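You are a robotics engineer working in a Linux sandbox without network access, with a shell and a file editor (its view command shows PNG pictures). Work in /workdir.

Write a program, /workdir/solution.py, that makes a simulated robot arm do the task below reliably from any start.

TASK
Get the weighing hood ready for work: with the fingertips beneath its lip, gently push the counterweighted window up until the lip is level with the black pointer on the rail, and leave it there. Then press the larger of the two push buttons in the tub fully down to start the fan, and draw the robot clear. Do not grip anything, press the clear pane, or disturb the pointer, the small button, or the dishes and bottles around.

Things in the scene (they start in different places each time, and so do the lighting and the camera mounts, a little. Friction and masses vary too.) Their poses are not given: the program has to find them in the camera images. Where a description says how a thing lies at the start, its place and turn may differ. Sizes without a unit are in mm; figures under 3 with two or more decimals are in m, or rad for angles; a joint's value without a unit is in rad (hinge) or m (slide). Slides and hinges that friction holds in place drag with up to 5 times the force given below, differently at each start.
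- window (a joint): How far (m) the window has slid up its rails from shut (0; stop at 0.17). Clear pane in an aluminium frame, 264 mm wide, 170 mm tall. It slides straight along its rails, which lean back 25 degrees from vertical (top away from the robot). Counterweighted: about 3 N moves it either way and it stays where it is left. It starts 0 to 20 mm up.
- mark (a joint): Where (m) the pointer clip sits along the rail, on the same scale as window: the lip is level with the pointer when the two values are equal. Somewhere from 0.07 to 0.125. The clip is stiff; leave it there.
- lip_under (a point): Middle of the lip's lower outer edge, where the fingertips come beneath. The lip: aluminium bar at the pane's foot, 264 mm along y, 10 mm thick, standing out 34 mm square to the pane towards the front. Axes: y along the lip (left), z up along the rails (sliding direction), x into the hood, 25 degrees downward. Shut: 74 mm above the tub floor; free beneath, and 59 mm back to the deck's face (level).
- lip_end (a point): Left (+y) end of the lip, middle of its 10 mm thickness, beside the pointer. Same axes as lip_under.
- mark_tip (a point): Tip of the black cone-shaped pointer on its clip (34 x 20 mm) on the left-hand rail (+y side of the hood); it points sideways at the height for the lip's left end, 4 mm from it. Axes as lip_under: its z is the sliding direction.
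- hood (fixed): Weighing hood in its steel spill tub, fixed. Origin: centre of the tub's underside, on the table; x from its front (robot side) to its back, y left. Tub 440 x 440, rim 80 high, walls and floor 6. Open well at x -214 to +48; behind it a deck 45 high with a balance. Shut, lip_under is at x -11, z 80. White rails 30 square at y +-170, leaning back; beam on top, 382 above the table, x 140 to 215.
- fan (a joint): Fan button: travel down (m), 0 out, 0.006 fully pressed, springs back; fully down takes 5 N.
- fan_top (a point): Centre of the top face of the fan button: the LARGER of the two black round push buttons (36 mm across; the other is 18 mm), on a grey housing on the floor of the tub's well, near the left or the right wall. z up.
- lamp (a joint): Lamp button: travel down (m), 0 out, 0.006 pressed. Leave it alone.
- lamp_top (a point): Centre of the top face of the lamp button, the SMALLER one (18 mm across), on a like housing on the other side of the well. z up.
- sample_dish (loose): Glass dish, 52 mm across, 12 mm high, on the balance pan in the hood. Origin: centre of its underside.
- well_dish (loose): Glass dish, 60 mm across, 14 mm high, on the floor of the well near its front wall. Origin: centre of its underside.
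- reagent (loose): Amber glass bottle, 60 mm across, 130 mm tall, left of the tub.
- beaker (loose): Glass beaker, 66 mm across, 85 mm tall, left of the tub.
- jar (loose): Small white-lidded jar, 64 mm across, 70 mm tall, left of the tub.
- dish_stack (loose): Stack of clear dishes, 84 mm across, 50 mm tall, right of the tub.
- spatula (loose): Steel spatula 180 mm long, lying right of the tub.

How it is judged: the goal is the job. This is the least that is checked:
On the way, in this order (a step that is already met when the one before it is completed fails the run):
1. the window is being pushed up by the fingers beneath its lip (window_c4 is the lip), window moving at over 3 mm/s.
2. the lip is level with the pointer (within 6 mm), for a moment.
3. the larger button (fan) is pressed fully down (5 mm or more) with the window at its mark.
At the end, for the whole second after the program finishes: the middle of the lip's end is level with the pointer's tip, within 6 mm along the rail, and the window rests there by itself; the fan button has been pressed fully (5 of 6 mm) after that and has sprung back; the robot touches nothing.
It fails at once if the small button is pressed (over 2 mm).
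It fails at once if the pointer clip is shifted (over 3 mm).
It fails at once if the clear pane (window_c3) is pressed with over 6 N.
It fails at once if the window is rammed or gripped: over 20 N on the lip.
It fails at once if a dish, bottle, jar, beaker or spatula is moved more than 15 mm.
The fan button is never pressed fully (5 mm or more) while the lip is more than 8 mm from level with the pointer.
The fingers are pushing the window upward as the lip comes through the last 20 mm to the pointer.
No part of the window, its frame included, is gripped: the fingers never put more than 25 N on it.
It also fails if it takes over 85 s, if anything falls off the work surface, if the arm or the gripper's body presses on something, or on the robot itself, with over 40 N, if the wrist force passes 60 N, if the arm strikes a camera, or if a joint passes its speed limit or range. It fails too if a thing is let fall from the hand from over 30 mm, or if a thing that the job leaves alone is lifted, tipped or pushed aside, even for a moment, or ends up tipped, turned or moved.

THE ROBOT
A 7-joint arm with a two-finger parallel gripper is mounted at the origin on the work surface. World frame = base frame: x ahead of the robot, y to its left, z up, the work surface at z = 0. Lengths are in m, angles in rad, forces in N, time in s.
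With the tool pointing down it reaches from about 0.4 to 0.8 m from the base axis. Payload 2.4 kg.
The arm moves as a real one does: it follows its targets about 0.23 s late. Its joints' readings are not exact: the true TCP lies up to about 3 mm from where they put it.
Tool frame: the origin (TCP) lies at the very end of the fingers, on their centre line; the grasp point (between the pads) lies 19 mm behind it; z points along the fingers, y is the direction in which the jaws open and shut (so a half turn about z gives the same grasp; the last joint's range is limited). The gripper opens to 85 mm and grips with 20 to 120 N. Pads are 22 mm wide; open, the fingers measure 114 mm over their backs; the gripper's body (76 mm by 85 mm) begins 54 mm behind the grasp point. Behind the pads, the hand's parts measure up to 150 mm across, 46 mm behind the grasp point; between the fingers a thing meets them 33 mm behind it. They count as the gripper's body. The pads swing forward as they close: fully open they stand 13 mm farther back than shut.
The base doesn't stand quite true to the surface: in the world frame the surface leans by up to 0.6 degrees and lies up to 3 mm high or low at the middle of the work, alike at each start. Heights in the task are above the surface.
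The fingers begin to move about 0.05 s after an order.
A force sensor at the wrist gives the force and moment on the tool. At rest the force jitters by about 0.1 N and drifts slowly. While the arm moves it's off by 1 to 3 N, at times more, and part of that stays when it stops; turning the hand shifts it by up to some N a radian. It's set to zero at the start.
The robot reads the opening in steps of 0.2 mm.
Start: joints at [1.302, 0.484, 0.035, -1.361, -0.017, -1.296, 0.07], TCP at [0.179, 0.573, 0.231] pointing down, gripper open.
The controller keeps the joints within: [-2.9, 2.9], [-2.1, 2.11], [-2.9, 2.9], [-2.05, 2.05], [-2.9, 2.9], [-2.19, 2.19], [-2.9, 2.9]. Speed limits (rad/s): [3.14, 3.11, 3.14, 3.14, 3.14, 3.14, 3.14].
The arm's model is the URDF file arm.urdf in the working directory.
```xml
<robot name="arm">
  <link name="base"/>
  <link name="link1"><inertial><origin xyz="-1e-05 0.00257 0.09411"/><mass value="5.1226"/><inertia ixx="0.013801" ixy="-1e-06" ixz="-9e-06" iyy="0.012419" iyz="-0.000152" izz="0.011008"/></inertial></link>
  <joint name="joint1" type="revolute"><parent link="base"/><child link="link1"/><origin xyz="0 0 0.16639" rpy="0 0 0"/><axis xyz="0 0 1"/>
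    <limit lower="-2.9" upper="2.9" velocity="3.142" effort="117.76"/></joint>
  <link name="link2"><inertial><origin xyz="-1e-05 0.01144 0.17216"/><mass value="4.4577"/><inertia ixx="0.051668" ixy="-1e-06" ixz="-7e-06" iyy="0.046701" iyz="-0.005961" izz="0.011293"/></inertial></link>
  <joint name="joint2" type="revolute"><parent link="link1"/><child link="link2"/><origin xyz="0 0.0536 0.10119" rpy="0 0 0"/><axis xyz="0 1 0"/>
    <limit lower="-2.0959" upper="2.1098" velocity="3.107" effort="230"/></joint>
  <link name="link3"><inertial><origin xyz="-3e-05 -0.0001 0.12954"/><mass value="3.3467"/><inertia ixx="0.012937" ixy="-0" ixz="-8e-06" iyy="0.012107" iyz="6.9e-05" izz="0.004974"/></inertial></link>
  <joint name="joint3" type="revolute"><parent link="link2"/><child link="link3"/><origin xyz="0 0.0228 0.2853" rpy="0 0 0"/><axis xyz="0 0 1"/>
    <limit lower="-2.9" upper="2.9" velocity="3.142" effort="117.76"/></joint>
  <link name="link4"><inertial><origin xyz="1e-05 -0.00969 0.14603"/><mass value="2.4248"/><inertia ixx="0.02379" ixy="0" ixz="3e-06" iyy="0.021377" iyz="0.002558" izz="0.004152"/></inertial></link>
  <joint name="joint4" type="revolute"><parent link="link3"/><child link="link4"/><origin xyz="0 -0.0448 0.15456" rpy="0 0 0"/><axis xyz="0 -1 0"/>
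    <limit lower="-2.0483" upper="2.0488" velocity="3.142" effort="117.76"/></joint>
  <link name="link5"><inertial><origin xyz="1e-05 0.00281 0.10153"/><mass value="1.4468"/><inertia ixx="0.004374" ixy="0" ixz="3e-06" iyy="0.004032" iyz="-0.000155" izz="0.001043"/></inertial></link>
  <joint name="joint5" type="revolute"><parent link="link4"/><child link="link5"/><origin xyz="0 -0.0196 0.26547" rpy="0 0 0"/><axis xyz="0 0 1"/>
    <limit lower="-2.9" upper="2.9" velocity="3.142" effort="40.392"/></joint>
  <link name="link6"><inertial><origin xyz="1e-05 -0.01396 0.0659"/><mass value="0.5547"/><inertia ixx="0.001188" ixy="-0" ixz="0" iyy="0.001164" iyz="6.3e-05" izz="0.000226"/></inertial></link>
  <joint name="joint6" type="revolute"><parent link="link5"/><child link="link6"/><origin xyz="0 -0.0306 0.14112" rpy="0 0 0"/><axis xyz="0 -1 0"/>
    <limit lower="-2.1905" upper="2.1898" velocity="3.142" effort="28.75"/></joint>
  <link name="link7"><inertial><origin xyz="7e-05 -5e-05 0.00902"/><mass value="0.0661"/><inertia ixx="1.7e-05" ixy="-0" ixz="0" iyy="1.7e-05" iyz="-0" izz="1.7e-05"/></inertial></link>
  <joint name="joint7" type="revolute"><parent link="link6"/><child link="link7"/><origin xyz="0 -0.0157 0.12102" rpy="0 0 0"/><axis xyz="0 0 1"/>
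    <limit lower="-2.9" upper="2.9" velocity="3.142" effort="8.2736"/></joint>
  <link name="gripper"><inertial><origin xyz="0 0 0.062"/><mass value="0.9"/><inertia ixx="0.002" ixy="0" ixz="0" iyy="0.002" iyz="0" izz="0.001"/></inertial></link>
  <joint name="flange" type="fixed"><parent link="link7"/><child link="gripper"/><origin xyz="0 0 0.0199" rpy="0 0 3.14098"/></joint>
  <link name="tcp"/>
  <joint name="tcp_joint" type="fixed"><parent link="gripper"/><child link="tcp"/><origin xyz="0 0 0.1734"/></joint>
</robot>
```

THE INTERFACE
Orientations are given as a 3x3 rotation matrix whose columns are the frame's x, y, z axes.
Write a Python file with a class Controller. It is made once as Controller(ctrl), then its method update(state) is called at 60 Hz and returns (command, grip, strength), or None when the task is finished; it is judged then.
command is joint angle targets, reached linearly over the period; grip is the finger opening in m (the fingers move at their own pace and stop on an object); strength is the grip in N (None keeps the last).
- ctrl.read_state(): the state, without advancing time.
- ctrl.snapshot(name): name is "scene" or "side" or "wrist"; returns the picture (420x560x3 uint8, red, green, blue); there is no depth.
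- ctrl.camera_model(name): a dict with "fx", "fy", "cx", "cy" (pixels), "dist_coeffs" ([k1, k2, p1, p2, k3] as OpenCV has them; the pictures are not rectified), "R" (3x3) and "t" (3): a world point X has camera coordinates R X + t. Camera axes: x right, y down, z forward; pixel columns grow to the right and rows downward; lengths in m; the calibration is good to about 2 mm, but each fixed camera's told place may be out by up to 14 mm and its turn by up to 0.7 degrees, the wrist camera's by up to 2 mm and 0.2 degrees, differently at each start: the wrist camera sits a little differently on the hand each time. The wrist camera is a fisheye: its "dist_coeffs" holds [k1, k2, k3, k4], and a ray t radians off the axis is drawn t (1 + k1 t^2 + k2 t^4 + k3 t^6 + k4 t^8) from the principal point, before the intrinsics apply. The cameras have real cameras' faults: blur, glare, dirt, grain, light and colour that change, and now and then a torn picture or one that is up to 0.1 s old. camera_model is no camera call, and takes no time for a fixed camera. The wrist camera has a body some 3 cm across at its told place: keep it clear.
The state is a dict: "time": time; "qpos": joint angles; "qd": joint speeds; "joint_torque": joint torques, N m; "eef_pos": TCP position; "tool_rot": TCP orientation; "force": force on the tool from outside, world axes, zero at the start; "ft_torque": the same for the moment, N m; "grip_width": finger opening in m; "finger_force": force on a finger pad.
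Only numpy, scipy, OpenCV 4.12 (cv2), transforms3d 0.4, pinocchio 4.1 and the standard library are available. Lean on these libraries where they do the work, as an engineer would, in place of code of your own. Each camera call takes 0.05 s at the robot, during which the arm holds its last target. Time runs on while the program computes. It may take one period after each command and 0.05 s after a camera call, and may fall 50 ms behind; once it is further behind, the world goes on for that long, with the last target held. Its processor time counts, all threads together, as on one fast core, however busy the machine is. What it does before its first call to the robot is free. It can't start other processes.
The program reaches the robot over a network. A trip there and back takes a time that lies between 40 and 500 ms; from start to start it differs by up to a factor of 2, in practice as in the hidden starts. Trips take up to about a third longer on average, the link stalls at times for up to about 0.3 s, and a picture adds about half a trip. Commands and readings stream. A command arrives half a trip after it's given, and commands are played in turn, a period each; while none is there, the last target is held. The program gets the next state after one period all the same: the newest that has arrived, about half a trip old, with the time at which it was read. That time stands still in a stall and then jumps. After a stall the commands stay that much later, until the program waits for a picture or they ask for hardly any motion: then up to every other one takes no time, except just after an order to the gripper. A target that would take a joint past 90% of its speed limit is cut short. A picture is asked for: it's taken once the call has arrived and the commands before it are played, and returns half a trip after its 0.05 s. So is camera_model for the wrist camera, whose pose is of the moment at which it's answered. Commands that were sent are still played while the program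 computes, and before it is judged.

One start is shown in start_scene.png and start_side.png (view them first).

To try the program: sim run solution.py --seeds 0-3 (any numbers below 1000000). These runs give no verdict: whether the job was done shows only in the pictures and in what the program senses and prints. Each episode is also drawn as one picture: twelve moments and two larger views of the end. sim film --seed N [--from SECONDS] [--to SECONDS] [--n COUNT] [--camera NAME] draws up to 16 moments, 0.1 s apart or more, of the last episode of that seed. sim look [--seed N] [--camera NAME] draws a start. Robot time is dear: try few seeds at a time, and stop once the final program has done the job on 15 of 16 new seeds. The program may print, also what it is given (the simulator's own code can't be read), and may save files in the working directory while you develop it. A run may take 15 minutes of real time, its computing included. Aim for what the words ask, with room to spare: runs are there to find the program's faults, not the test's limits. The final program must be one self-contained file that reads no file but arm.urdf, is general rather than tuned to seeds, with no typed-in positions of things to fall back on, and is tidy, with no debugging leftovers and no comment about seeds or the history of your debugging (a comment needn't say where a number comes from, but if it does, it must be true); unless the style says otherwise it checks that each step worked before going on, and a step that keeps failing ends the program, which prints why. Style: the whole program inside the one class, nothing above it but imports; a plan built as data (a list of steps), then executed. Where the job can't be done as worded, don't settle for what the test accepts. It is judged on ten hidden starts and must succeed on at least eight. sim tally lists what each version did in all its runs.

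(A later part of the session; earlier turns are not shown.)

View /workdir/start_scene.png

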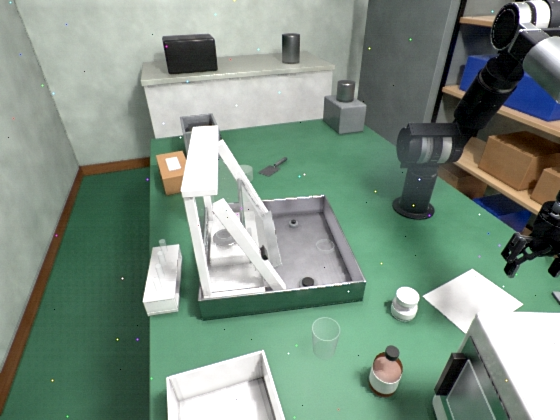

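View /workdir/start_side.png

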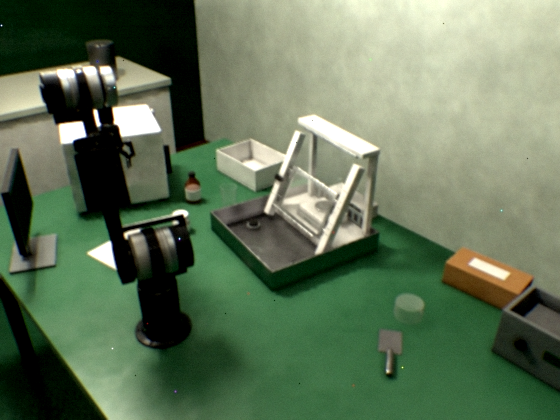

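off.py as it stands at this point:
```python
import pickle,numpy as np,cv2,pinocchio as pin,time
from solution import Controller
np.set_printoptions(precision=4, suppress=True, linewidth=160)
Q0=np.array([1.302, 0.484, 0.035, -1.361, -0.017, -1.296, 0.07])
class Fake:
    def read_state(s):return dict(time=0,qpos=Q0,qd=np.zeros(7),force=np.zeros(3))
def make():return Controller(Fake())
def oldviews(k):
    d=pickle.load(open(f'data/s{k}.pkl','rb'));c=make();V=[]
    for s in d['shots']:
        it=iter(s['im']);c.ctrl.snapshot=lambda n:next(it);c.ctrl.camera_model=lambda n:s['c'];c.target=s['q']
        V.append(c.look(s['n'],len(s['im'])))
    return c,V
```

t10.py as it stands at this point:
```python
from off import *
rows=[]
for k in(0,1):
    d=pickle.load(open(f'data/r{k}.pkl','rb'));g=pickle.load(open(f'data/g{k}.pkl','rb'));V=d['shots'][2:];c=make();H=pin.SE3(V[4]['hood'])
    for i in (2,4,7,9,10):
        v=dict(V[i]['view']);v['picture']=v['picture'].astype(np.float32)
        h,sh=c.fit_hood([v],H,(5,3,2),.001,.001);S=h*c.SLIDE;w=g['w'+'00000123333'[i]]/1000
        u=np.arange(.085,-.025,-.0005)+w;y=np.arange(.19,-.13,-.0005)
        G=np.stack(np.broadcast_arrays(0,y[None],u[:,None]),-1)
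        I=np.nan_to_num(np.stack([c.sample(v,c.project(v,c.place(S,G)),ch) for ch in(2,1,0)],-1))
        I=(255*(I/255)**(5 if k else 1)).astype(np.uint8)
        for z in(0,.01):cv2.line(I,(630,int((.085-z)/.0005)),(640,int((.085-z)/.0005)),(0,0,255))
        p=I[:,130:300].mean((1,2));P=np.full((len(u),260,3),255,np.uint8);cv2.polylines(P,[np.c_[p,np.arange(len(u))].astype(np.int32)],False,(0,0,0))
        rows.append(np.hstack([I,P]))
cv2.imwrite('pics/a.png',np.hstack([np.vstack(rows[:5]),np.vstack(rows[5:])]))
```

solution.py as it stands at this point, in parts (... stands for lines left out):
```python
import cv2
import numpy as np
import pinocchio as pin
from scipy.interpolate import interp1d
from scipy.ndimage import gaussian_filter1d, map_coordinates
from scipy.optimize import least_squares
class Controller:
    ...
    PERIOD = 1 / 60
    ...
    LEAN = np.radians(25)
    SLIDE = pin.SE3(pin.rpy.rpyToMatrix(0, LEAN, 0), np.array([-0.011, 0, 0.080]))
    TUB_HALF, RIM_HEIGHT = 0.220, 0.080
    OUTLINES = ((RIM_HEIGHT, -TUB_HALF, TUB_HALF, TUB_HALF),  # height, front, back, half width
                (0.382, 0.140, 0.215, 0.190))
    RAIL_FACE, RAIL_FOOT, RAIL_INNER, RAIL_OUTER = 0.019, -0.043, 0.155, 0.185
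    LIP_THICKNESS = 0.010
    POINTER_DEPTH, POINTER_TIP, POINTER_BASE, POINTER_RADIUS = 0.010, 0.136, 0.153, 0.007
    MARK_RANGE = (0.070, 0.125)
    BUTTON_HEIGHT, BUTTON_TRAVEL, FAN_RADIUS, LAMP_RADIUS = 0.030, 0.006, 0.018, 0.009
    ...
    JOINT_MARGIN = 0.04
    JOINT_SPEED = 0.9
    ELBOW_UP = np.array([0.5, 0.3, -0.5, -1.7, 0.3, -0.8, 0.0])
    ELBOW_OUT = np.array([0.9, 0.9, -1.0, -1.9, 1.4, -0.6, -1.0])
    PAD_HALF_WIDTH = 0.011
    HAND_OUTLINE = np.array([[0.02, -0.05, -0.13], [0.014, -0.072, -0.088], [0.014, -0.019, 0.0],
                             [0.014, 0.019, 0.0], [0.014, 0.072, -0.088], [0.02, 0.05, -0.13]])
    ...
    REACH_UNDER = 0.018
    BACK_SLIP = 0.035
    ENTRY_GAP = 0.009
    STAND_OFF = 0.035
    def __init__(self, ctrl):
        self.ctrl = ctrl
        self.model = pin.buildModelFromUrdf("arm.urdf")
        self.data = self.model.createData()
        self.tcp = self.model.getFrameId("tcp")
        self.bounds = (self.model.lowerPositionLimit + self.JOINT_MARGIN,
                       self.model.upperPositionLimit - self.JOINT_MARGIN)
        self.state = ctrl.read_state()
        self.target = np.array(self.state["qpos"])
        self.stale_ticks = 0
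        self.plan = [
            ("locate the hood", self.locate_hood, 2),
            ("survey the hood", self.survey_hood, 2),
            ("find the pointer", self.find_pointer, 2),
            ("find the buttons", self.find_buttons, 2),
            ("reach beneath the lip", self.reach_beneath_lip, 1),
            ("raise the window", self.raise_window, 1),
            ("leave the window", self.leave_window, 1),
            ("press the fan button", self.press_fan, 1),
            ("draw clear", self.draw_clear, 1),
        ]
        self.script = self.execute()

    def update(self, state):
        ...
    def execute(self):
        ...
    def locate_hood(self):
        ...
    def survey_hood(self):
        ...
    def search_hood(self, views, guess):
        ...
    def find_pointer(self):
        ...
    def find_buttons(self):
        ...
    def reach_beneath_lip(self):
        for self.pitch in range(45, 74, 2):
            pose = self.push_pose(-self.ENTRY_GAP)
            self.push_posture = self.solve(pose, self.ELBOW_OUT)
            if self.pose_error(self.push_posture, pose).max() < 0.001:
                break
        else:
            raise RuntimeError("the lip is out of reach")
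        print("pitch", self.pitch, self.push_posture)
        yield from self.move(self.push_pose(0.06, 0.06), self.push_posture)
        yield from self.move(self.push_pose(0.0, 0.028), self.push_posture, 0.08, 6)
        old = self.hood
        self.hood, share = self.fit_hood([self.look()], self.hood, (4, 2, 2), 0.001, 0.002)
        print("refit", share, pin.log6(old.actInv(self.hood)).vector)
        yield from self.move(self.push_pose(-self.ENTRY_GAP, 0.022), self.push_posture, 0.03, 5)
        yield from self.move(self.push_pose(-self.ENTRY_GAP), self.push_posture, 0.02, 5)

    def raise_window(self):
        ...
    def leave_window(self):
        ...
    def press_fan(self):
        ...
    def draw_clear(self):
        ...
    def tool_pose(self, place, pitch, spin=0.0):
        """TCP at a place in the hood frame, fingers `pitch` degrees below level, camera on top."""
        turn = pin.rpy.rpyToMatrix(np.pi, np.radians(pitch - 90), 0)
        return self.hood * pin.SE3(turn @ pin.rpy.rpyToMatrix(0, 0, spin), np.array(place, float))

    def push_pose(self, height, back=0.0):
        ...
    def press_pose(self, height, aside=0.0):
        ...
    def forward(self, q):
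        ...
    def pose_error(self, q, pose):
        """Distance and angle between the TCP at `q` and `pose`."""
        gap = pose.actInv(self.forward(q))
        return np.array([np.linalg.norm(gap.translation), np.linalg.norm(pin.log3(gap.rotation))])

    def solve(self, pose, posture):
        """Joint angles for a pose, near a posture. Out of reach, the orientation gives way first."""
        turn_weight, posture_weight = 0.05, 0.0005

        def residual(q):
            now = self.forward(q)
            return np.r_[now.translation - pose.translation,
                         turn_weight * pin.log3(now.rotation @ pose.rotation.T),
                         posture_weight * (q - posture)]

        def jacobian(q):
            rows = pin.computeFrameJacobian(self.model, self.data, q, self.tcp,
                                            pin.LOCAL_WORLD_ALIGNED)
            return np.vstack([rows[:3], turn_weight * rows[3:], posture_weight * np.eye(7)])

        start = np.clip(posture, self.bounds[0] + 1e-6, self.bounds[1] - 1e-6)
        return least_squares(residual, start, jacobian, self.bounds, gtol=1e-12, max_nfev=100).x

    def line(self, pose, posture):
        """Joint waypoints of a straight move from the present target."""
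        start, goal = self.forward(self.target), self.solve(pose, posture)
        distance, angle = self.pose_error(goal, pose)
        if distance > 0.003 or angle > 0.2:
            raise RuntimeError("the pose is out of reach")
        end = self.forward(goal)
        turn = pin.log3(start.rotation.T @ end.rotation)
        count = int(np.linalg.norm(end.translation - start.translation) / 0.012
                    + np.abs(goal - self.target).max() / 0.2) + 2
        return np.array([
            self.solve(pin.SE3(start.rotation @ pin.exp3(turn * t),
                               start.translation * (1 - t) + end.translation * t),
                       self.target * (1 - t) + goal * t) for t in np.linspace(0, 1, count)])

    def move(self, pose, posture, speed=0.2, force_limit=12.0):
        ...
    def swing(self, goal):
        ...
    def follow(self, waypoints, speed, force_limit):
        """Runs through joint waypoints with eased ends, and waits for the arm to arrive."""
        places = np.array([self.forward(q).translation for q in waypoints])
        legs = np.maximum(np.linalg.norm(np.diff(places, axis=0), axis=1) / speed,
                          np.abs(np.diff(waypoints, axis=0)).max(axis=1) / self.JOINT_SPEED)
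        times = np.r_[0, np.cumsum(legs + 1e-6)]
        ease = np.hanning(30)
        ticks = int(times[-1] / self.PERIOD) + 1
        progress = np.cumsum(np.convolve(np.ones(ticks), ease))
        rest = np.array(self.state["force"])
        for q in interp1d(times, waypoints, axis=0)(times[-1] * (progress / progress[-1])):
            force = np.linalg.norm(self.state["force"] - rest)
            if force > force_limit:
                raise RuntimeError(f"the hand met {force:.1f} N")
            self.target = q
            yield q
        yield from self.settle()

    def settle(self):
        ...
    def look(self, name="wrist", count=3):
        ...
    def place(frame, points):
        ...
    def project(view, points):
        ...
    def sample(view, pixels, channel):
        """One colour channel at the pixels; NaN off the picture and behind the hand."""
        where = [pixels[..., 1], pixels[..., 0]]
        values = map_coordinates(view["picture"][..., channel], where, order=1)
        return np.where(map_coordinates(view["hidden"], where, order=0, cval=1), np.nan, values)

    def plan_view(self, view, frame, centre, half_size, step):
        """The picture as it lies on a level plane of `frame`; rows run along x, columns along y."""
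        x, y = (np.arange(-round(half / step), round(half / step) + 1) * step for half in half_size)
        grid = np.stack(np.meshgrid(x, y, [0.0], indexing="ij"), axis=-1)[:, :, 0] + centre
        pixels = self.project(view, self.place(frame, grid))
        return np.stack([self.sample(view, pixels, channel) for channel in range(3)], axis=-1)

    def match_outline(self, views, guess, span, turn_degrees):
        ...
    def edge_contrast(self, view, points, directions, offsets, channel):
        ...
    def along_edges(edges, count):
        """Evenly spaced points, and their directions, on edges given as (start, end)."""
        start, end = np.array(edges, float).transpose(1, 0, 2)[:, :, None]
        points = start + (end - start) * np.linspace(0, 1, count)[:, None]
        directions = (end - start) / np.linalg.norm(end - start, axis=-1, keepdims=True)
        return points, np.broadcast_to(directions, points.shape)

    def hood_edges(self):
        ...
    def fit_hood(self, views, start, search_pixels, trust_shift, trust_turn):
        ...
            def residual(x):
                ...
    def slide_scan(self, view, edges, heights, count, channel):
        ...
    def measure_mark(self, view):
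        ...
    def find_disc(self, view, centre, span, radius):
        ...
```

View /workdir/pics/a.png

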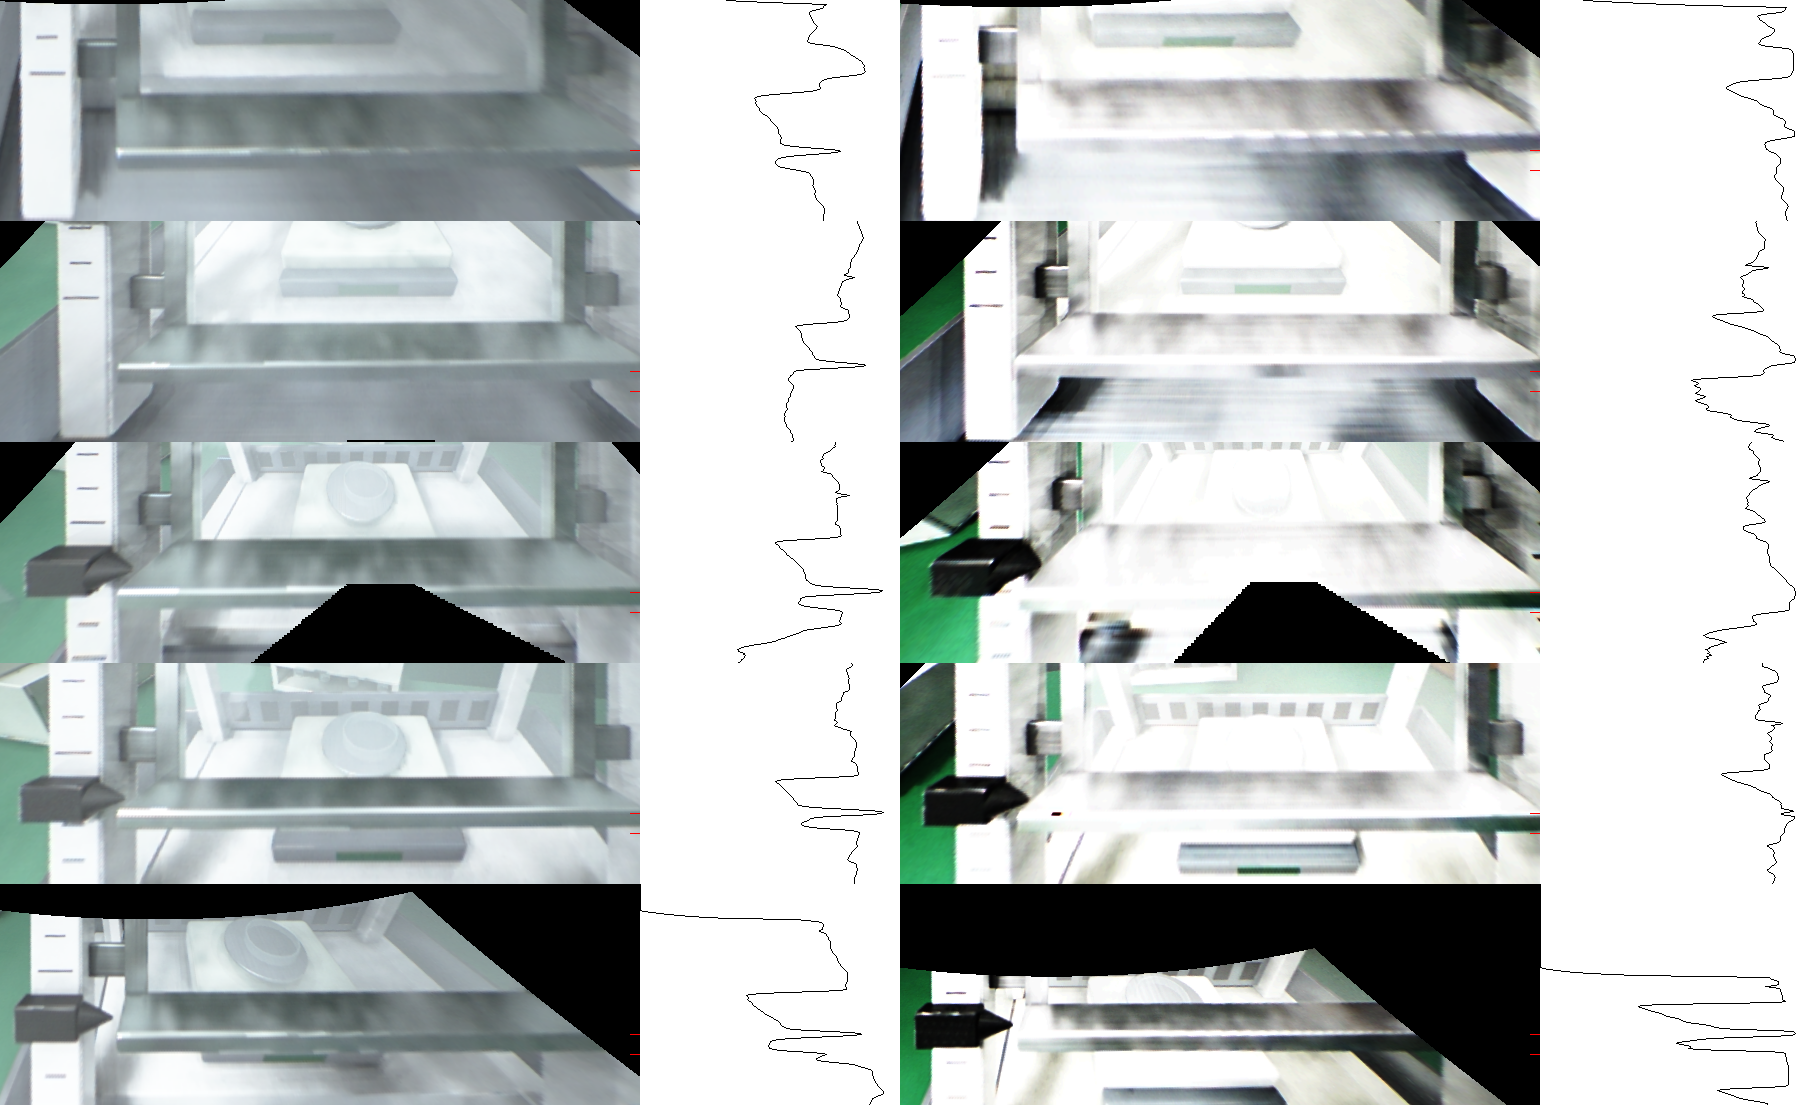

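```bash
cd /workdir && cat > solution.py <<'E'
import cv2
import numpy as np
import pinocchio as pin
from scipy.interpolate import interp1d
from scipy.ndimage import gaussian_filter1d, map_coordinates
from scipy.optimize import least_squares


class Controller:
    """Raises the hood's window to its pointer, presses the fan button and draws clear.

    The *hood* frame is the tub's. The *slide* frame sits on the lower outer edge of the shut
    lip: x into the hood, y along the lip, z up the rails. A *height* is a place on the window's
    scale, along that z. Lengths are in m, forces in N. The fingers stay shut throughout.
    """

    PERIOD = 1 / 60
    TRIES = 3

    # The hood's shape.
    SLIDE = pin.SE3(pin.rpy.rpyToMatrix(0, np.radians(25), 0), np.array([-0.011, 0, 0.080]))
    TUB_HALF, RIM_HEIGHT = 0.220, 0.080
    OUTLINES = ((RIM_HEIGHT, -TUB_HALF, TUB_HALF, TUB_HALF),  # height, front, back, half width
                (0.382, 0.140, 0.215, 0.190))
    RAIL_FACE, RAIL_FOOT, RAIL_INNER, RAIL_OUTER = 0.0195, -0.0425, 0.155, 0.185
    LIP_THICKNESS, LIP_BEVEL, PANE_FACE = 0.010, 0.002, 0.031
    CONE_APEX = np.array([0.012, 0.135, LIP_THICKNESS / 2])
    CONE_TAPER = 0.39
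    CLIP_HALF = np.array([0.005, 0, 0.0095])
    MARK_RANGE = (0.070, 0.125)
    BUTTON_HEIGHT, FAN_RADIUS, LAMP_RADIUS = 0.028, 0.018, 0.009

    # The arm and the shut hand.
    JOINT_MARGIN = 0.04
    JOINT_SPEED = 1.0
    ELBOW_UP = np.array([0.5, 0.3, -0.5, -1.7, 0.3, -0.8, 0.0])
    ELBOW_OUT = np.array([0.9, 0.9, -1.0, -1.9, 1.4, -0.6, -1.0])
    PAD_HALF_WIDTH = 0.011
    HAND_OUTLINE = np.array([[0.02, -0.05, -0.13], [0.014, -0.072, -0.088], [0.014, -0.019, 0.0],
                             [0.014, 0.019, 0.0], [0.014, 0.072, -0.088], [0.02, 0.05, -0.13]])

    # The push.
    REACH_UNDER = 0.021  # length of finger beyond the lip's edge, with the window shut
    BACK_SLIP = 0.05  # that length shrinks by this share of the lift, so the fingers never wedge
    CLEARANCE = 0.009  # between fingers and lip, going in and coming out
    STOP_SHORT = 0.013  # the last part of the lift is measured, not reckoned
    LEVEL_AIM, LEVEL_LIMIT = 0.0015, 0.004

    def __init__(self, ctrl):
        self.ctrl = ctrl
        self.model = pin.buildModelFromUrdf("arm.urdf")
        self.data = self.model.createData()
        self.tcp = self.model.getFrameId("tcp")
        self.bounds = (self.model.lowerPositionLimit + self.JOINT_MARGIN,
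                       self.model.upperPositionLimit - self.JOINT_MARGIN)
        self.state = ctrl.read_state()
        self.target = np.array(self.state["qpos"])
        self.stale_ticks = 0
        self.hood = self.overview = self.mark = self.fan = self.gap = None
        self.button_views, self.pointer_view = {}, None
        self.pitch = self.push_posture = None
        self.height = 0.0  # the highest that the fingers have carried the lip
        self.plan = [  # name, action, the step to take up again if it fails
            ("locate the hood", self.locate_hood, "locate the hood"),
            ("look over the hood", self.look_over_hood, "locate the hood"),
            ("survey the hood", self.survey_hood, "survey the hood"),
            ("reach beneath the lip", self.reach_beneath_lip, "survey the hood"),
            ("raise the window", self.raise_window, "raise the window"),
            ("level the window", self.level_window, "level the window"),
            ("leave the window level", self.leave_window, "reach beneath the lip"),
            ("press the fan button", self.press_fan, "press the fan button"),
            ("draw clear", self.draw_clear, "draw clear"),
        ]
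        self.script = self.execute()

    def update(self, state):
        self.stale_ticks = self.stale_ticks + 1 if state["time"] == self.state["time"] else 0
        self.state = state
        command = next(self.script, None)
        return None if command is None else (command, 0.0, 20.0)

    def execute(self):
        """Works through the plan. Each step yields joint targets and raises if its check fails."""
        names = [name for name, _, _ in self.plan]
        failures = dict.fromkeys(names, 0)
        index = 0
        while index < len(self.plan):
            name, action, resume = self.plan[index]
            try:
                yield from action()
                index += 1
            except RuntimeError as fault:
                failures[name] += 1
                print(f"Could not {name} (try {failures[name]} of {self.TRIES}): {fault}")
                if failures[name] == self.TRIES:
                    print("Giving up.")
                    return
                index = names.index(resume)
        print(f"Done: lip {-1000 * self.gap:+.1f} mm from the pointer, fan button pressed.")

    @staticmethod
    def require(condition, complaint):
        if not condition:
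            raise RuntimeError(complaint)

    # ---------------------------------------------------------------- steps

    def locate_hood(self):
        """A rough pose from the fixed cameras, searched for over the arm's working area."""
        yield self.target
        views = [self.look(name, 1) for name in ("scene", "side")]
        self.hood, prominence = self.match_outline(views)
        print("outline", prominence)
        self.require(prominence > 1.15, "nothing in the pictures has the tub's outline")

    def look_over_hood(self):
        """Brings the wrist camera high over the tub and fits the hood to what it sees."""
        above = self.tool_pose((-0.14, 0, 0.39), 88)
        lifted = self.forward(self.target)
        lifted.translation[2] = above.translation[2]
        yield from self.move(lifted, self.target, speed=0.3)
        yield from self.follow(np.linspace(self.target, self.solve(above, self.ELBOW_UP), 10), 0.5)
        self.overview = self.look()
        shifts = np.arange(-2, 3) * 0.014
        starts = [self.hood * pin.SE3(np.eye(3), np.array([x, y, 0])) for x in shifts for y in shifts[::2]]
        fits = [self.fit_hood([self.overview], start, (12, 7, 4, 2)) for start in starts]
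        hood, share = max(fits, key=lambda fit: fit[1])
        print("search", np.sort([f[1] for f in fits]).round(2))
        self.require(share > 0.4, f"only {share:.0%} of the hood's edges were found")
        self.hood = hood

    def survey_hood(self):
        """Close looks at both buttons and the pointer, which also sharpen the hood's pose."""
        views = []
        for place, pitch in (((-0.14, -0.15, 0.18), 88), ((-0.14, 0.11, 0.18), 88),
                             ((-0.05, 0.10, 0.21), 65)):
            yield from self.move(self.tool_pose(place, pitch), self.ELBOW_UP)
            views.append(self.look())
        hood, share = self.fit_hood([self.overview] + views, self.hood, (6, 4, 2, 2))
        print("fit", share, hood.translation, pin.rpy.matrixToRpy(hood.rotation))
        self.require(share > 0.3, f"only {share:.0%} of the hood's edges were found")
        self.hood = hood
        self.fan = self.find_fan(*views[:2])
        self.mark = self.find_pointer(views[2], np.mean(self.MARK_RANGE), np.ptp(self.MARK_RANGE) / 2 + 0.01)
        print("mark", self.mark)

    def reach_beneath_lip(self):
        """Slips the fingertips under the lip, held as flat as the arm's reach allows."""
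        below = self.height - self.CLEARANCE
        if self.height == 0:
            self.choose_pitch()
            yield from self.move(self.push_pose(0.05, back=0.06), self.push_posture)
        yield from self.move(self.push_pose(below, back=0.032), self.push_posture, speed=0.08, limit=7)
        yield from self.move(self.push_pose(below), self.push_posture, speed=0.025, limit=5)

    def raise_window(self):
        """Lifts the lip to a little below the pointer, and feels that it rests on the fingers."""
        if self.height > 0:
            return
        unloaded = np.array(self.state["force"])
        yield from self.push_to(self.mark - self.STOP_SHORT)
        load = (unloaded - self.state["force"]) @ (self.hood * self.SLIDE).rotation[:, 2]
        print("load", load)
        self.gap = self.measure_gap()

    def level_window(self):
        """Pushes up by the gap seen between lip and pointer until none is left."""
        for _ in range(3):
            yield from self.push_to(self.height + self.gap - self.LEVEL_AIM / 3)
            self.gap = self.measure_gap()
            if self.gap < self.LEVEL_AIM:
                return
        raise RuntimeError(f"the lip stays {1000 * self.gap:.1f} mm below the pointer")

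    def leave_window(self):
        """Draws the fingers out and checks that the window rests level by itself."""
        below = self.height - self.CLEARANCE
        yield from self.move(self.push_pose(below, back=0.005), self.push_posture, speed=0.03, limit=25)
        yield from self.move(self.push_pose(below, back=0.055), self.push_posture, speed=0.08, limit=7)
        self.gap = self.measure_gap()
        self.require(abs(self.gap) < self.LEVEL_LIMIT, f"the lip is {-1000 * self.gap:+.1f} mm from the pointer")

    def press_fan(self):
        """Presses until the button, having given way on its spring, is firm against its stop."""
        yield from self.move(self.tool_pose((-0.08, self.fan[1] / 2, 0.16), 80), self.ELBOW_UP)
        self.measure_gap()
        yield from self.move(self.press_pose(0.11), self.ELBOW_UP)
        yield from self.move(self.press_pose(0.009), self.target, speed=0.08, limit=7)
        unloaded, floor = np.array(self.state["force"]), self.press_pose(-0.013)
        touch = yield from self.feel_down(floor, 0.006, unloaded, 2.0)
        stop = yield from self.feel_down(floor, 0.002, unloaded, 7.0)
        yield from self.move(self.press_pose(0.012), self.target, speed=0.03, limit=35)
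        self.require(touch is not None and stop is not None, "the fingers met no button")
        print("press", touch, stop, touch - stop)
        self.require(touch - stop > 0.003, "what the fingers met did not give way")

    def draw_clear(self):
        yield from self.move(self.press_pose(0.12), self.target)
        yield from self.move(self.tool_pose((-0.16, self.fan[1] / 2, 0.30), 90, self.press_spin()), self.target)

    # ---------------------------------------------------------------- hand poses

    def tool_pose(self, place, pitch, spin=0.0):
        """TCP at a place in the hood frame, fingers `pitch` degrees below level, camera on top."""
        turn = pin.rpy.rpyToMatrix(np.pi, np.radians(pitch - 90), 0) @ pin.rpy.rpyToMatrix(0, 0, spin)
        return self.hood * pin.SE3(turn, np.array(place, float))

    def push_pose(self, height, back=0.0):
        """The pose in which the pads' sides carry the lip at `height`, drawn `back` out of the hood."""
        edge = self.SLIDE * np.array([-back, 0, height])
        reach = self.REACH_UNDER - self.BACK_SLIP * height
        offset = pin.SE3(np.eye(3), np.array([-self.PAD_HALF_WIDTH, 0, reach]))
        return self.tool_pose(edge, self.pitch) * offset

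    def choose_pitch(self):
        for self.pitch in range(45, 74, 2):
            pose = self.push_pose(-self.CLEARANCE)
            self.push_posture = self.solve(pose, self.ELBOW_OUT)
            if self.pose_error(self.push_posture, pose).max() < 0.001:
                print("pitch", self.pitch, self.push_posture)
                return
        raise RuntimeError("the lip is out of reach")

    def press_spin(self):
        """Turns the hand's wide side parallel to the wall beside the button."""
        return np.sign(self.fan[1]) * np.pi / 2

    def press_pose(self, above):
        return self.tool_pose(self.fan + (0, 0, above), 90, self.press_spin())

    # ---------------------------------------------------------------- motion

    def forward(self, q):
        pin.framesForwardKinematics(self.model, self.data, q)
        return self.data.oMf[self.tcp].copy()

    def pose_error(self, q, pose):
        """Distance and angle between the TCP at `q` and `pose`."""
        error = pose.actInv(self.forward(q))
        return np.array([np.linalg.norm(error.translation), np.linalg.norm(pin.log3(error.rotation))])

    def solve(self, pose, posture):
        """Joint angles for a pose, near a posture. Out of reach, the orientation gives way first."""
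        turn_weight, posture_weight = 0.05, 0.0005

        def residual(q):
            now = self.forward(q)
            return np.r_[now.translation - pose.translation,
                         turn_weight * pin.log3(now.rotation @ pose.rotation.T),
                         posture_weight * (q - posture)]

        def jacobian(q):
            rows = pin.computeFrameJacobian(self.model, self.data, q, self.tcp, pin.LOCAL_WORLD_ALIGNED)
            return np.vstack([rows[:3], turn_weight * rows[3:], posture_weight * np.eye(len(q))])

        start = np.clip(posture, self.bounds[0] + 1e-6, self.bounds[1] - 1e-6)
        return least_squares(residual, start, jacobian, self.bounds, gtol=1e-12, max_nfev=100).x

    def line(self, pose, posture):
        """Joint waypoints of a straight move from the present target."""
        goal = self.solve(pose, posture)
        distance, angle = self.pose_error(goal, pose)
        self.require(distance < 0.004 and angle < 0.25, "a pose is out of reach")
        start, end = self.forward(self.target), self.forward(goal)
        shift, turn = end.translation - start.translation, pin.log3(start.rotation.T @ end.rotation)
        count = int(np.linalg.norm(shift) / 0.008 + np.abs(goal - self.target).max() / 0.2) + 1
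        return np.array([self.target] + [
            self.solve(pin.SE3(start.rotation @ pin.exp3(turn * t), start.translation + shift * t),
                       self.target + (goal - self.target) * t) for t in np.arange(1, count + 1) / count])

    def schedule(self, waypoints, speed):
        """One joint target per period along the waypoints, with eased ends."""
        places = np.array([self.forward(q).translation for q in waypoints])
        legs = np.maximum(np.linalg.norm(np.diff(places, axis=0), axis=1) / speed,
                          np.abs(np.diff(waypoints, axis=0)).max(axis=1) / self.JOINT_SPEED)
        times = np.r_[0, np.cumsum(legs + 1e-6)]
        progress = np.cumsum(np.convolve(np.ones(int(times[-1] / self.PERIOD) + 1), np.hanning(26)))
        return interp1d(times, waypoints, axis=0)(times[-1] * (progress / progress[-1]))

    def move(self, pose, posture, speed=0.25, limit=12.0):
        yield from self.follow(self.line(pose, posture), speed, limit)

    def follow(self, waypoints, speed, limit=12.0):
        """Runs through the waypoints; backs off and raises if the force changes by over `limit`."""
        targets, before = self.schedule(waypoints, speed), np.array(self.state["force"])
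        for index, self.target in enumerate(targets):
            yield self.target
            force = np.linalg.norm(self.state["force"] - before)
            if force > limit:
                for self.target in targets[index::-1]:
                    yield self.target
                yield from self.settle()
                raise RuntimeError(f"the hand met {force:.1f} N")
        yield from self.settle()

    def settle(self):
        """Holds the target until fresh readings show the arm at rest there."""
        calm = 0
        for _ in range(120):
            yield self.target
            if not self.stale_ticks:
                still = (np.abs(self.state["qd"]).max() < 0.015
                         and np.abs(self.state["qpos"] - self.target).max() < 0.004)
                calm = calm + 1 if still else 0
            if calm == 5:
                return

    def push_to(self, height):
        yield from self.move(self.push_pose(height), self.push_posture, speed=0.015, limit=19)
        self.height = height

    def feel_down(self, pose, speed, unloaded, threshold):
        """Descends towards `pose` until pushed back with `threshold`: the TCP's z then, or None."""
        for self.target in self.schedule(self.line(pose, self.target), speed):
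            yield self.target
            while self.stale_ticks > 3:
                yield self.target
            if self.state["force"][2] - unloaded[2] > threshold:
                level = self.state["eef_pos"][2]
                yield from self.settle()
                return level
        return None

    # ---------------------------------------------------------------- pictures

    def look(self, name="wrist", count=3):
        """A camera's model, with the median of a few pictures and a mask of what the hand hides."""
        frames = [self.ctrl.snapshot(name) for _ in range(count)]
        view = dict(self.ctrl.camera_model(name))
        view["picture"] = np.median(frames, axis=0).astype(np.float32)
        view["hidden"] = np.ones(frames[0].shape[:2], np.uint8)
        view["hidden"][4:-4, 4:-4] = 0
        if name == "wrist":
            hand = self.project(view, self.place(self.forward(self.target), self.HAND_OUTLINE))
            cv2.fillPoly(view["hidden"], [hand.astype(np.int32)], 1)
        return view

    @staticmethod
    def place(frame, points):
        return points @ frame.rotation.T + frame.translation

    @staticmethod
    def project(view, points):
        local = (points.reshape(-1, 3) @ view["R"].T + view["t"])[:, None]
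        matrix = np.array([[view["fx"], 0, view["cx"]], [0, view["fy"], view["cy"]], [0, 0, 1]])
        lens = np.asarray(view["dist_coeffs"], float)
        model = cv2.fisheye if len(lens) == 4 else cv2
        pixels = model.projectPoints(local, np.zeros(3), np.zeros(3), matrix, lens)[0][:, 0]
        pixels[local[:, 0, 2] < 0.005] = -100
        return np.clip(pixels, -1e4, 1e4).reshape(points.shape[:-1] + (2,))

    @staticmethod
    def sample(view, pixels, channel):
        """One colour channel at the pixels; NaN off the picture and behind the hand."""
        where = [pixels[..., 1], pixels[..., 0]]
        values = map_coordinates(view["picture"][..., channel], where, order=1)
        return np.where(map_coordinates(view["hidden"], where, order=0, cval=1), np.nan, values)

    def plan_view(self, view, frame, centre, half_size, step):
        """The picture as it lies on a level plane of `frame`; rows run along x, columns along y."""
        x, y = (np.arange(-round(half / step), round(half / step) + 1) * step for half in half_size)
        grid = np.stack(np.meshgrid(x, y, [0.0], indexing="ij"), axis=-1)[:, :, 0] + centre
        pixels = self.project(view, self.place(frame, grid))
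        return np.stack([self.sample(view, pixels, channel) for channel in range(3)], axis=-1)

    @staticmethod
    def along_edges(edges, count):
        """Evenly spaced points, and their directions, on edges given as (start, end)."""
        start, end = np.array(edges, float).transpose(1, 0, 2)[:, :, None]
        points = start + (end - start) * np.linspace(0, 1, count)[:, None]
        directions = (end - start) / np.linalg.norm(end - start, axis=-1, keepdims=True)
        return points, np.broadcast_to(directions, points.shape)

    def edge_contrast(self, view, frame, points, directions, offsets, channel):
        """Rise in brightness towards the left of edges, at each of some pixel offsets to the left.

        Also returns the points' pixels and the leftward unit vectors in the picture.
        """
        pixels = self.project(view, self.place(frame, points))
        along = self.project(view, self.place(frame, points + 0.001 * directions)) - pixels
        along /= np.linalg.norm(along, axis=-1, keepdims=True) + 1e-9
        left = along[..., ::-1] * (1, -1)
        centres = pixels[..., None, :] + offsets[:, None] * left[..., None, :]
        rise = sum(side * self.sample(view, centres + (0.8 * side * left + shift * along)[..., None, :], channel)
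                   for side in (1, -1) for shift in (-1.5, 0, 1.5)) / 3
        return rise, pixels, left

    # ---------------------------------------------------------------- finding the hood

    def match_outline(self, views):
        """The level pose that best lays rim and beam on straight edges, and how it stands out."""
        step, span = 0.004, 0.25
        area = pin.SE3(np.eye(3), np.array([0.6, 0, 0]))  # the middle of the arm's reach
        reach = round(self.TUB_HALF / step) + 2
        middle = reach + round(span / step)
        size = (2 * middle + 1,) * 2
        planes = [(np.log(self.plan_view(view, area, (0, 0, level), [middle * step] * 2, step) + 20), box)
                  for view in views for level, *box in self.OUTLINES]
        scores, poses = [], []
        for degrees in np.arange(-36, 36.1, 1.5):
            spin = cv2.getRotationMatrix2D((middle, middle), -degrees, 1)
            score = 0
            for plane, box in planes:
                turned = cv2.warpAffine(plane, spin, size, borderValue=(np.nan,) * 3)
                across = np.nan_to_num(np.linalg.norm(cv2.Sobel(turned, -1, 0, 1), axis=2)
                                       - np.linalg.norm(cv2.Sobel(turned, -1, 1, 0), axis=2))
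                front, back, side = (round(value / step) for value in box)
                ends, sides = np.zeros((2, 2 * reach + 1, 2 * reach + 1), np.float32)
                ends[[reach + front, reach + back], reach - side:reach + side] = 1
                sides[reach + front:reach + back, [reach - side, reach + side]] = 1
                for edges, template in ((across, ends), (-across, sides)):
                    edges = cv2.GaussianBlur(np.clip(edges, 0, 1), (0, 0), 1.0)
                    score = score + cv2.matchTemplate(edges, template, cv2.TM_CCORR)
            cell = np.array(np.unravel_index(score.argmax(), score.shape))
            turn = pin.rpy.rpyToMatrix(0, 0, np.radians(degrees))
            scores.append(score.max())
            poses.append(area * pin.SE3(turn, turn @ np.r_[(cell + reach - middle) * step, 0]))
        return poses[np.argmax(scores)], max(scores) / np.median(scores)

    def hood_edges(self):
        """Points and directions on the rim's and the rails' edges, bright side on the left."""
        half, rim = self.TUB_HALF, self.RIM_HEIGHT
        corners = [(0, half, rim), (-half, half, rim), (-half, -half, rim), (0, -half, rim)]
        long_edges, feet = list(zip(corners, corners[1:])), []
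        for left, right in ((self.RAIL_OUTER, self.RAIL_INNER), (-self.RAIL_INNER, -self.RAIL_OUTER)):
            face = [(left, 0.25), (left, self.RAIL_FOOT), (right, self.RAIL_FOOT), (right, 0.25)]
            corners = self.place(self.SLIDE, np.array([(self.RAIL_FACE, y, z) for y, z in face]))
            long_edges += [corners[:2], corners[2:]]
            feet.append(corners[1:3])
        parts = zip(self.along_edges(long_edges, 40), self.along_edges(feet, 8))
        return [np.vstack([part[:, 1:-1].reshape(-1, 3) for part in pair]) for pair in parts]

    def fit_hood(self, views, start, search_pixels):
        """Pulls a pose onto the pictures' edges in ever narrower searches.

        Returns the pose and the share of the edge points in view that agree with it.
        """
        points, directions = self.hood_edges()
        leeway = np.array([0.01, 0.01, 0.002, 0.003, 0.003, 0.02])
        change = np.zeros(6)
        for reach in search_pixels:
            offsets = np.arange(-reach, reach + 0.1, 0.25)
            matches, visible = [], 0
            for view in views:
                rise, pixels, left = self.edge_contrast(
                    view, start * pin.exp6(change), points, directions, offsets, channel=0)
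                seen = np.isfinite(rise).all(axis=1)
                rise = np.nan_to_num(rise)
                peak = rise.argmax(axis=1)
                good = seen & (rise.max(axis=1) > 8) & (peak > 0) & (peak < len(offsets) - 1)
                visible += seen.sum()
                if good.any():
                    found = pixels + offsets[peak, None] * left
                    matches.append((view, points[good], found[good], left[good]))

            def residual(x):
                hood = start * pin.exp6(x)
                return np.concatenate([x / leeway] + [
                    ((self.project(view, self.place(hood, model)) - found) * left).sum(axis=1)
                    for view, model, found, left in matches])

            fit = least_squares(residual, change, loss="soft_l1", f_scale=reach / 5, x_scale=leeway)
            change = fit.x
        return start * pin.exp6(change), (np.abs(fit.fun[6:]) < 1).sum() / max(visible, 1)

    # ---------------------------------------------------------------- finding pointer, lip and buttons

    def scan_rails(self, view, edges, centre, span):
        """Heights about `centre`, and at each the clarity of slide-frame edges moved up that far.

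        Clarity is the signed logarithm of an edge's mean contrast: glare leaves edges faint,
        and several faint ones should outvote a strong stray one.
        """
        heights = centre + np.arange(-span, span, 0.00025)
        points, directions = self.along_edges(edges, 12)
        points = points + heights[:, None, None, None] * np.array([0, 0, 1.0])
        rise = self.edge_contrast(view, self.hood * self.SLIDE, points, directions, np.zeros(1), channel=1)[0]
        rise = np.nan_to_num(rise[..., 0]).mean(axis=-1)
        return heights, np.sign(rise) * np.log1p(np.abs(rise) / 2)

    def best_height(self, heights, score, least, thing):
        score = gaussian_filter1d(score, 3)
        peak = score.argmax()
        far = np.abs(heights - heights[peak]) > 0.004
        print(f"   {thing} {1000 * heights[peak]:.1f} score {score[peak]:.2f} next {score[far].max():.2f}")
        self.require(score[peak] > least and 0 < peak < len(score) - 1, f"the {thing} is not to be seen")
        return heights[peak]

    def find_pointer(self, view, centre, span):
        """The pointer's height, from the dark outline of its cone and its clip."""
        apex, outward = self.CONE_APEX, np.array([0, 1.0, 0])
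        sight = (self.hood * self.SLIDE).actInv(-view["R"].T @ view["t"]) - apex - (0, 0, centre)
        facing = np.arctan2(sight[2], sight[0])
        spread = np.arccos(np.clip(self.CONE_TAPER * sight[1] / np.hypot(sight[0], sight[2]), -1, 1))
        upper, lower = (outward + self.CONE_TAPER * np.array([np.cos(angle), 0, np.sin(angle)])
                        for angle in (facing - spread, facing + spread))
        inner, outer = apex + 0.027 * outward, apex + 0.045 * outward
        edges = [(apex + 0.014 * upper, apex + 0.003 * upper), (apex + 0.003 * lower, apex + 0.014 * lower),
                 (outer + self.CLIP_HALF, inner + self.CLIP_HALF), (inner - self.CLIP_HALF, outer - self.CLIP_HALF)]
        heights, clarity = self.scan_rails(view, edges, centre, span)
        return self.best_height(heights, clarity.mean(axis=1), 1.0, "pointer")

    def find_lip(self, view, centre, span):
        """The lip's height, from the lines along its left part.

        The pane is brighter than the lip's top, the bevel of its upper outer edge is brighter
        than both its neighbours, and its lower edge may stand out either way.
        """
        top = self.LIP_THICKNESS
        lines = [(self.PANE_FACE, top), (self.LIP_BEVEL, top), (0, top - self.LIP_BEVEL), (0, 0)]
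        cuts = np.linspace(0.112, 0.032, 4)
        edges = [((x, start, z), (x, end, z)) for x, z in lines for start, end in zip(cuts, cuts[1:])]
        heights, clarity = self.scan_rails(view, edges, centre, span)
        pane, over_bevel, under_bevel, underside = clarity.reshape(len(heights), len(lines), -1).transpose(1, 0, 2)
        score = (pane + (under_bevel - over_bevel) / 2 + np.abs(underside) / 2).mean(axis=1)
        return self.best_height(heights, score, 0.5, "lip")

    def measure_gap(self):
        """How far the lip is below the pointer. Both are read in one picture, so pose errors cancel."""
        view = self.look()
        gap = self.find_pointer(view, self.mark, 0.012) - self.find_lip(view, self.height, 0.014)
        print(f"gap {1000 * gap:.1f} height {1000 * self.height:.1f}")
        return gap

    def find_disc(self, view, side, radius):
        """Place (hood frame) and correlation of the best dark disc beside one wall of the well."""
        step, collar = 0.0005, 0.005
        reach = round((radius + collar) / step)
        distance = np.hypot(*np.mgrid[-reach:reach + 1, -reach:reach + 1]).astype(np.float32) * step
        centre, span = np.array([-0.10, side * 0.15, self.BUTTON_HEIGHT]), np.array([0.06, 0.03])
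        plane = self.plan_view(view, self.hood, centre, span + reach * step, step).mean(axis=2)
        plane = np.nan_to_num(plane - np.nanmedian(plane))
        template = np.clip((distance - radius) / 0.001, -1, 1)
        score = cv2.matchTemplate(plane, template, cv2.TM_CCOEFF_NORMED,
                                  mask=(distance <= radius + collar).astype(np.uint8))
        score = np.where(np.abs(score) <= 1, score, 0)
        cell = np.array(np.unravel_index(score.argmax(), score.shape))
        return centre + np.r_[(cell - np.array(score.shape) // 2) * step, 0], score.max()

    def find_fan(self, right_view, left_view):
        """The larger button's top, in the hood frame: a large disc on one side, a small one opposite."""
        views = {-1: right_view, 1: left_view}
        large = {side: self.find_disc(view, side, self.FAN_RADIUS) for side, view in views.items()}
        small = {side: self.find_disc(view, side, self.LAMP_RADIUS) for side, view in views.items()}
        fit = {side: large[side][1] + small[-side][1] for side in views}
        side = max(fit, key=fit.get)
        print("buttons", side, large[side], small[-side], fit)
        self.require(large[side][1] > 0.4 and fit[side] > fit[-side] + 0.08, "the buttons cannot be told apart")
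        return large[side][0]
E
cat >> off.py <<'E'
def loadrun(k):
    d=pickle.load(open(f'data/r{k}.pkl','rb'))
    for s in d['shots']:s['view']['picture']=s['view']['picture'].astype(np.float32)
    return d
E
cat > t11.py <<'E'
from off import *
for k in(0,1):
    d=loadrun(k);g=pickle.load(open(f'data/g{k}.pkl','rb'));V=d['shots'][2:];c=make();c.hood=pin.SE3(V[4]['hood'])
    c.mark=c.find_pointer(V[3]['view'],.0975,.0375);print('BA m',g['m'],g['w2'],g['w3'])
    for i,h in ((6,.012),(7,.001),(8,.001),(9,.001),(10,.001)):
        c.look=lambda:V[i]['view'];c.height=d['end']['mark']-h
        try:c.measure_gap()
        except RuntimeError as e:print(e)
E
python3 t11.py
```

```text
   pointer 92.5 score 3.62 next 0.81
BA m 92.83181605119442 77.7099829896088 88.69822183601737
   pointer 97.0 score 2.50 next 0.87
   lip 82.5 score 6.22 next 1.98
gap 14.5 height 82.0
   pointer 96.8 score 2.63 next 0.71
   lip 93.5 score 6.28 next 2.25
gap 3.3 height 93.0
   pointer 96.8 score 2.56 next 0.60
   lip 93.5 score 6.45 next 2.05
gap 3.3 height 93.0
   pointer 97.0 score 2.86 next 0.80
   lip 93.5 score 6.68 next 1.32
gap 3.5 height 93.0
   pointer 93.5 score 3.26 next 0.08
   lip 89.8 score 6.76 next 1.72
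gap 3.8 height 93.0
   pointer 120.0 score 2.93 next 0.37
BA m 119.28020567687257 105.78058000422175 117.02833839726753
   pointer 121.5 score 2.29 next 0.76
   lip 107.8 score 1.20 next 1.00
gap 13.7 height 109.5
   pointer 120.8 score 2.58 next 0.73
   lip 119.8 score 1.31 next 1.10
gap 1.0 height 120.5
   pointer 120.8 score 2.66 next 0.62
   lip 119.5 score 1.68 next 0.22
gap 1.3 height 120.5
   pointer 121.5 score 2.61 next 0.16
   lip 119.5 score 2.30 next 0.43
gap 2.0 height 120.5
   pointer 120.3 score 2.74 next 0.06
   lip 118.0 score 4.23 next 1.27
gap 2.3 height 120.5
```

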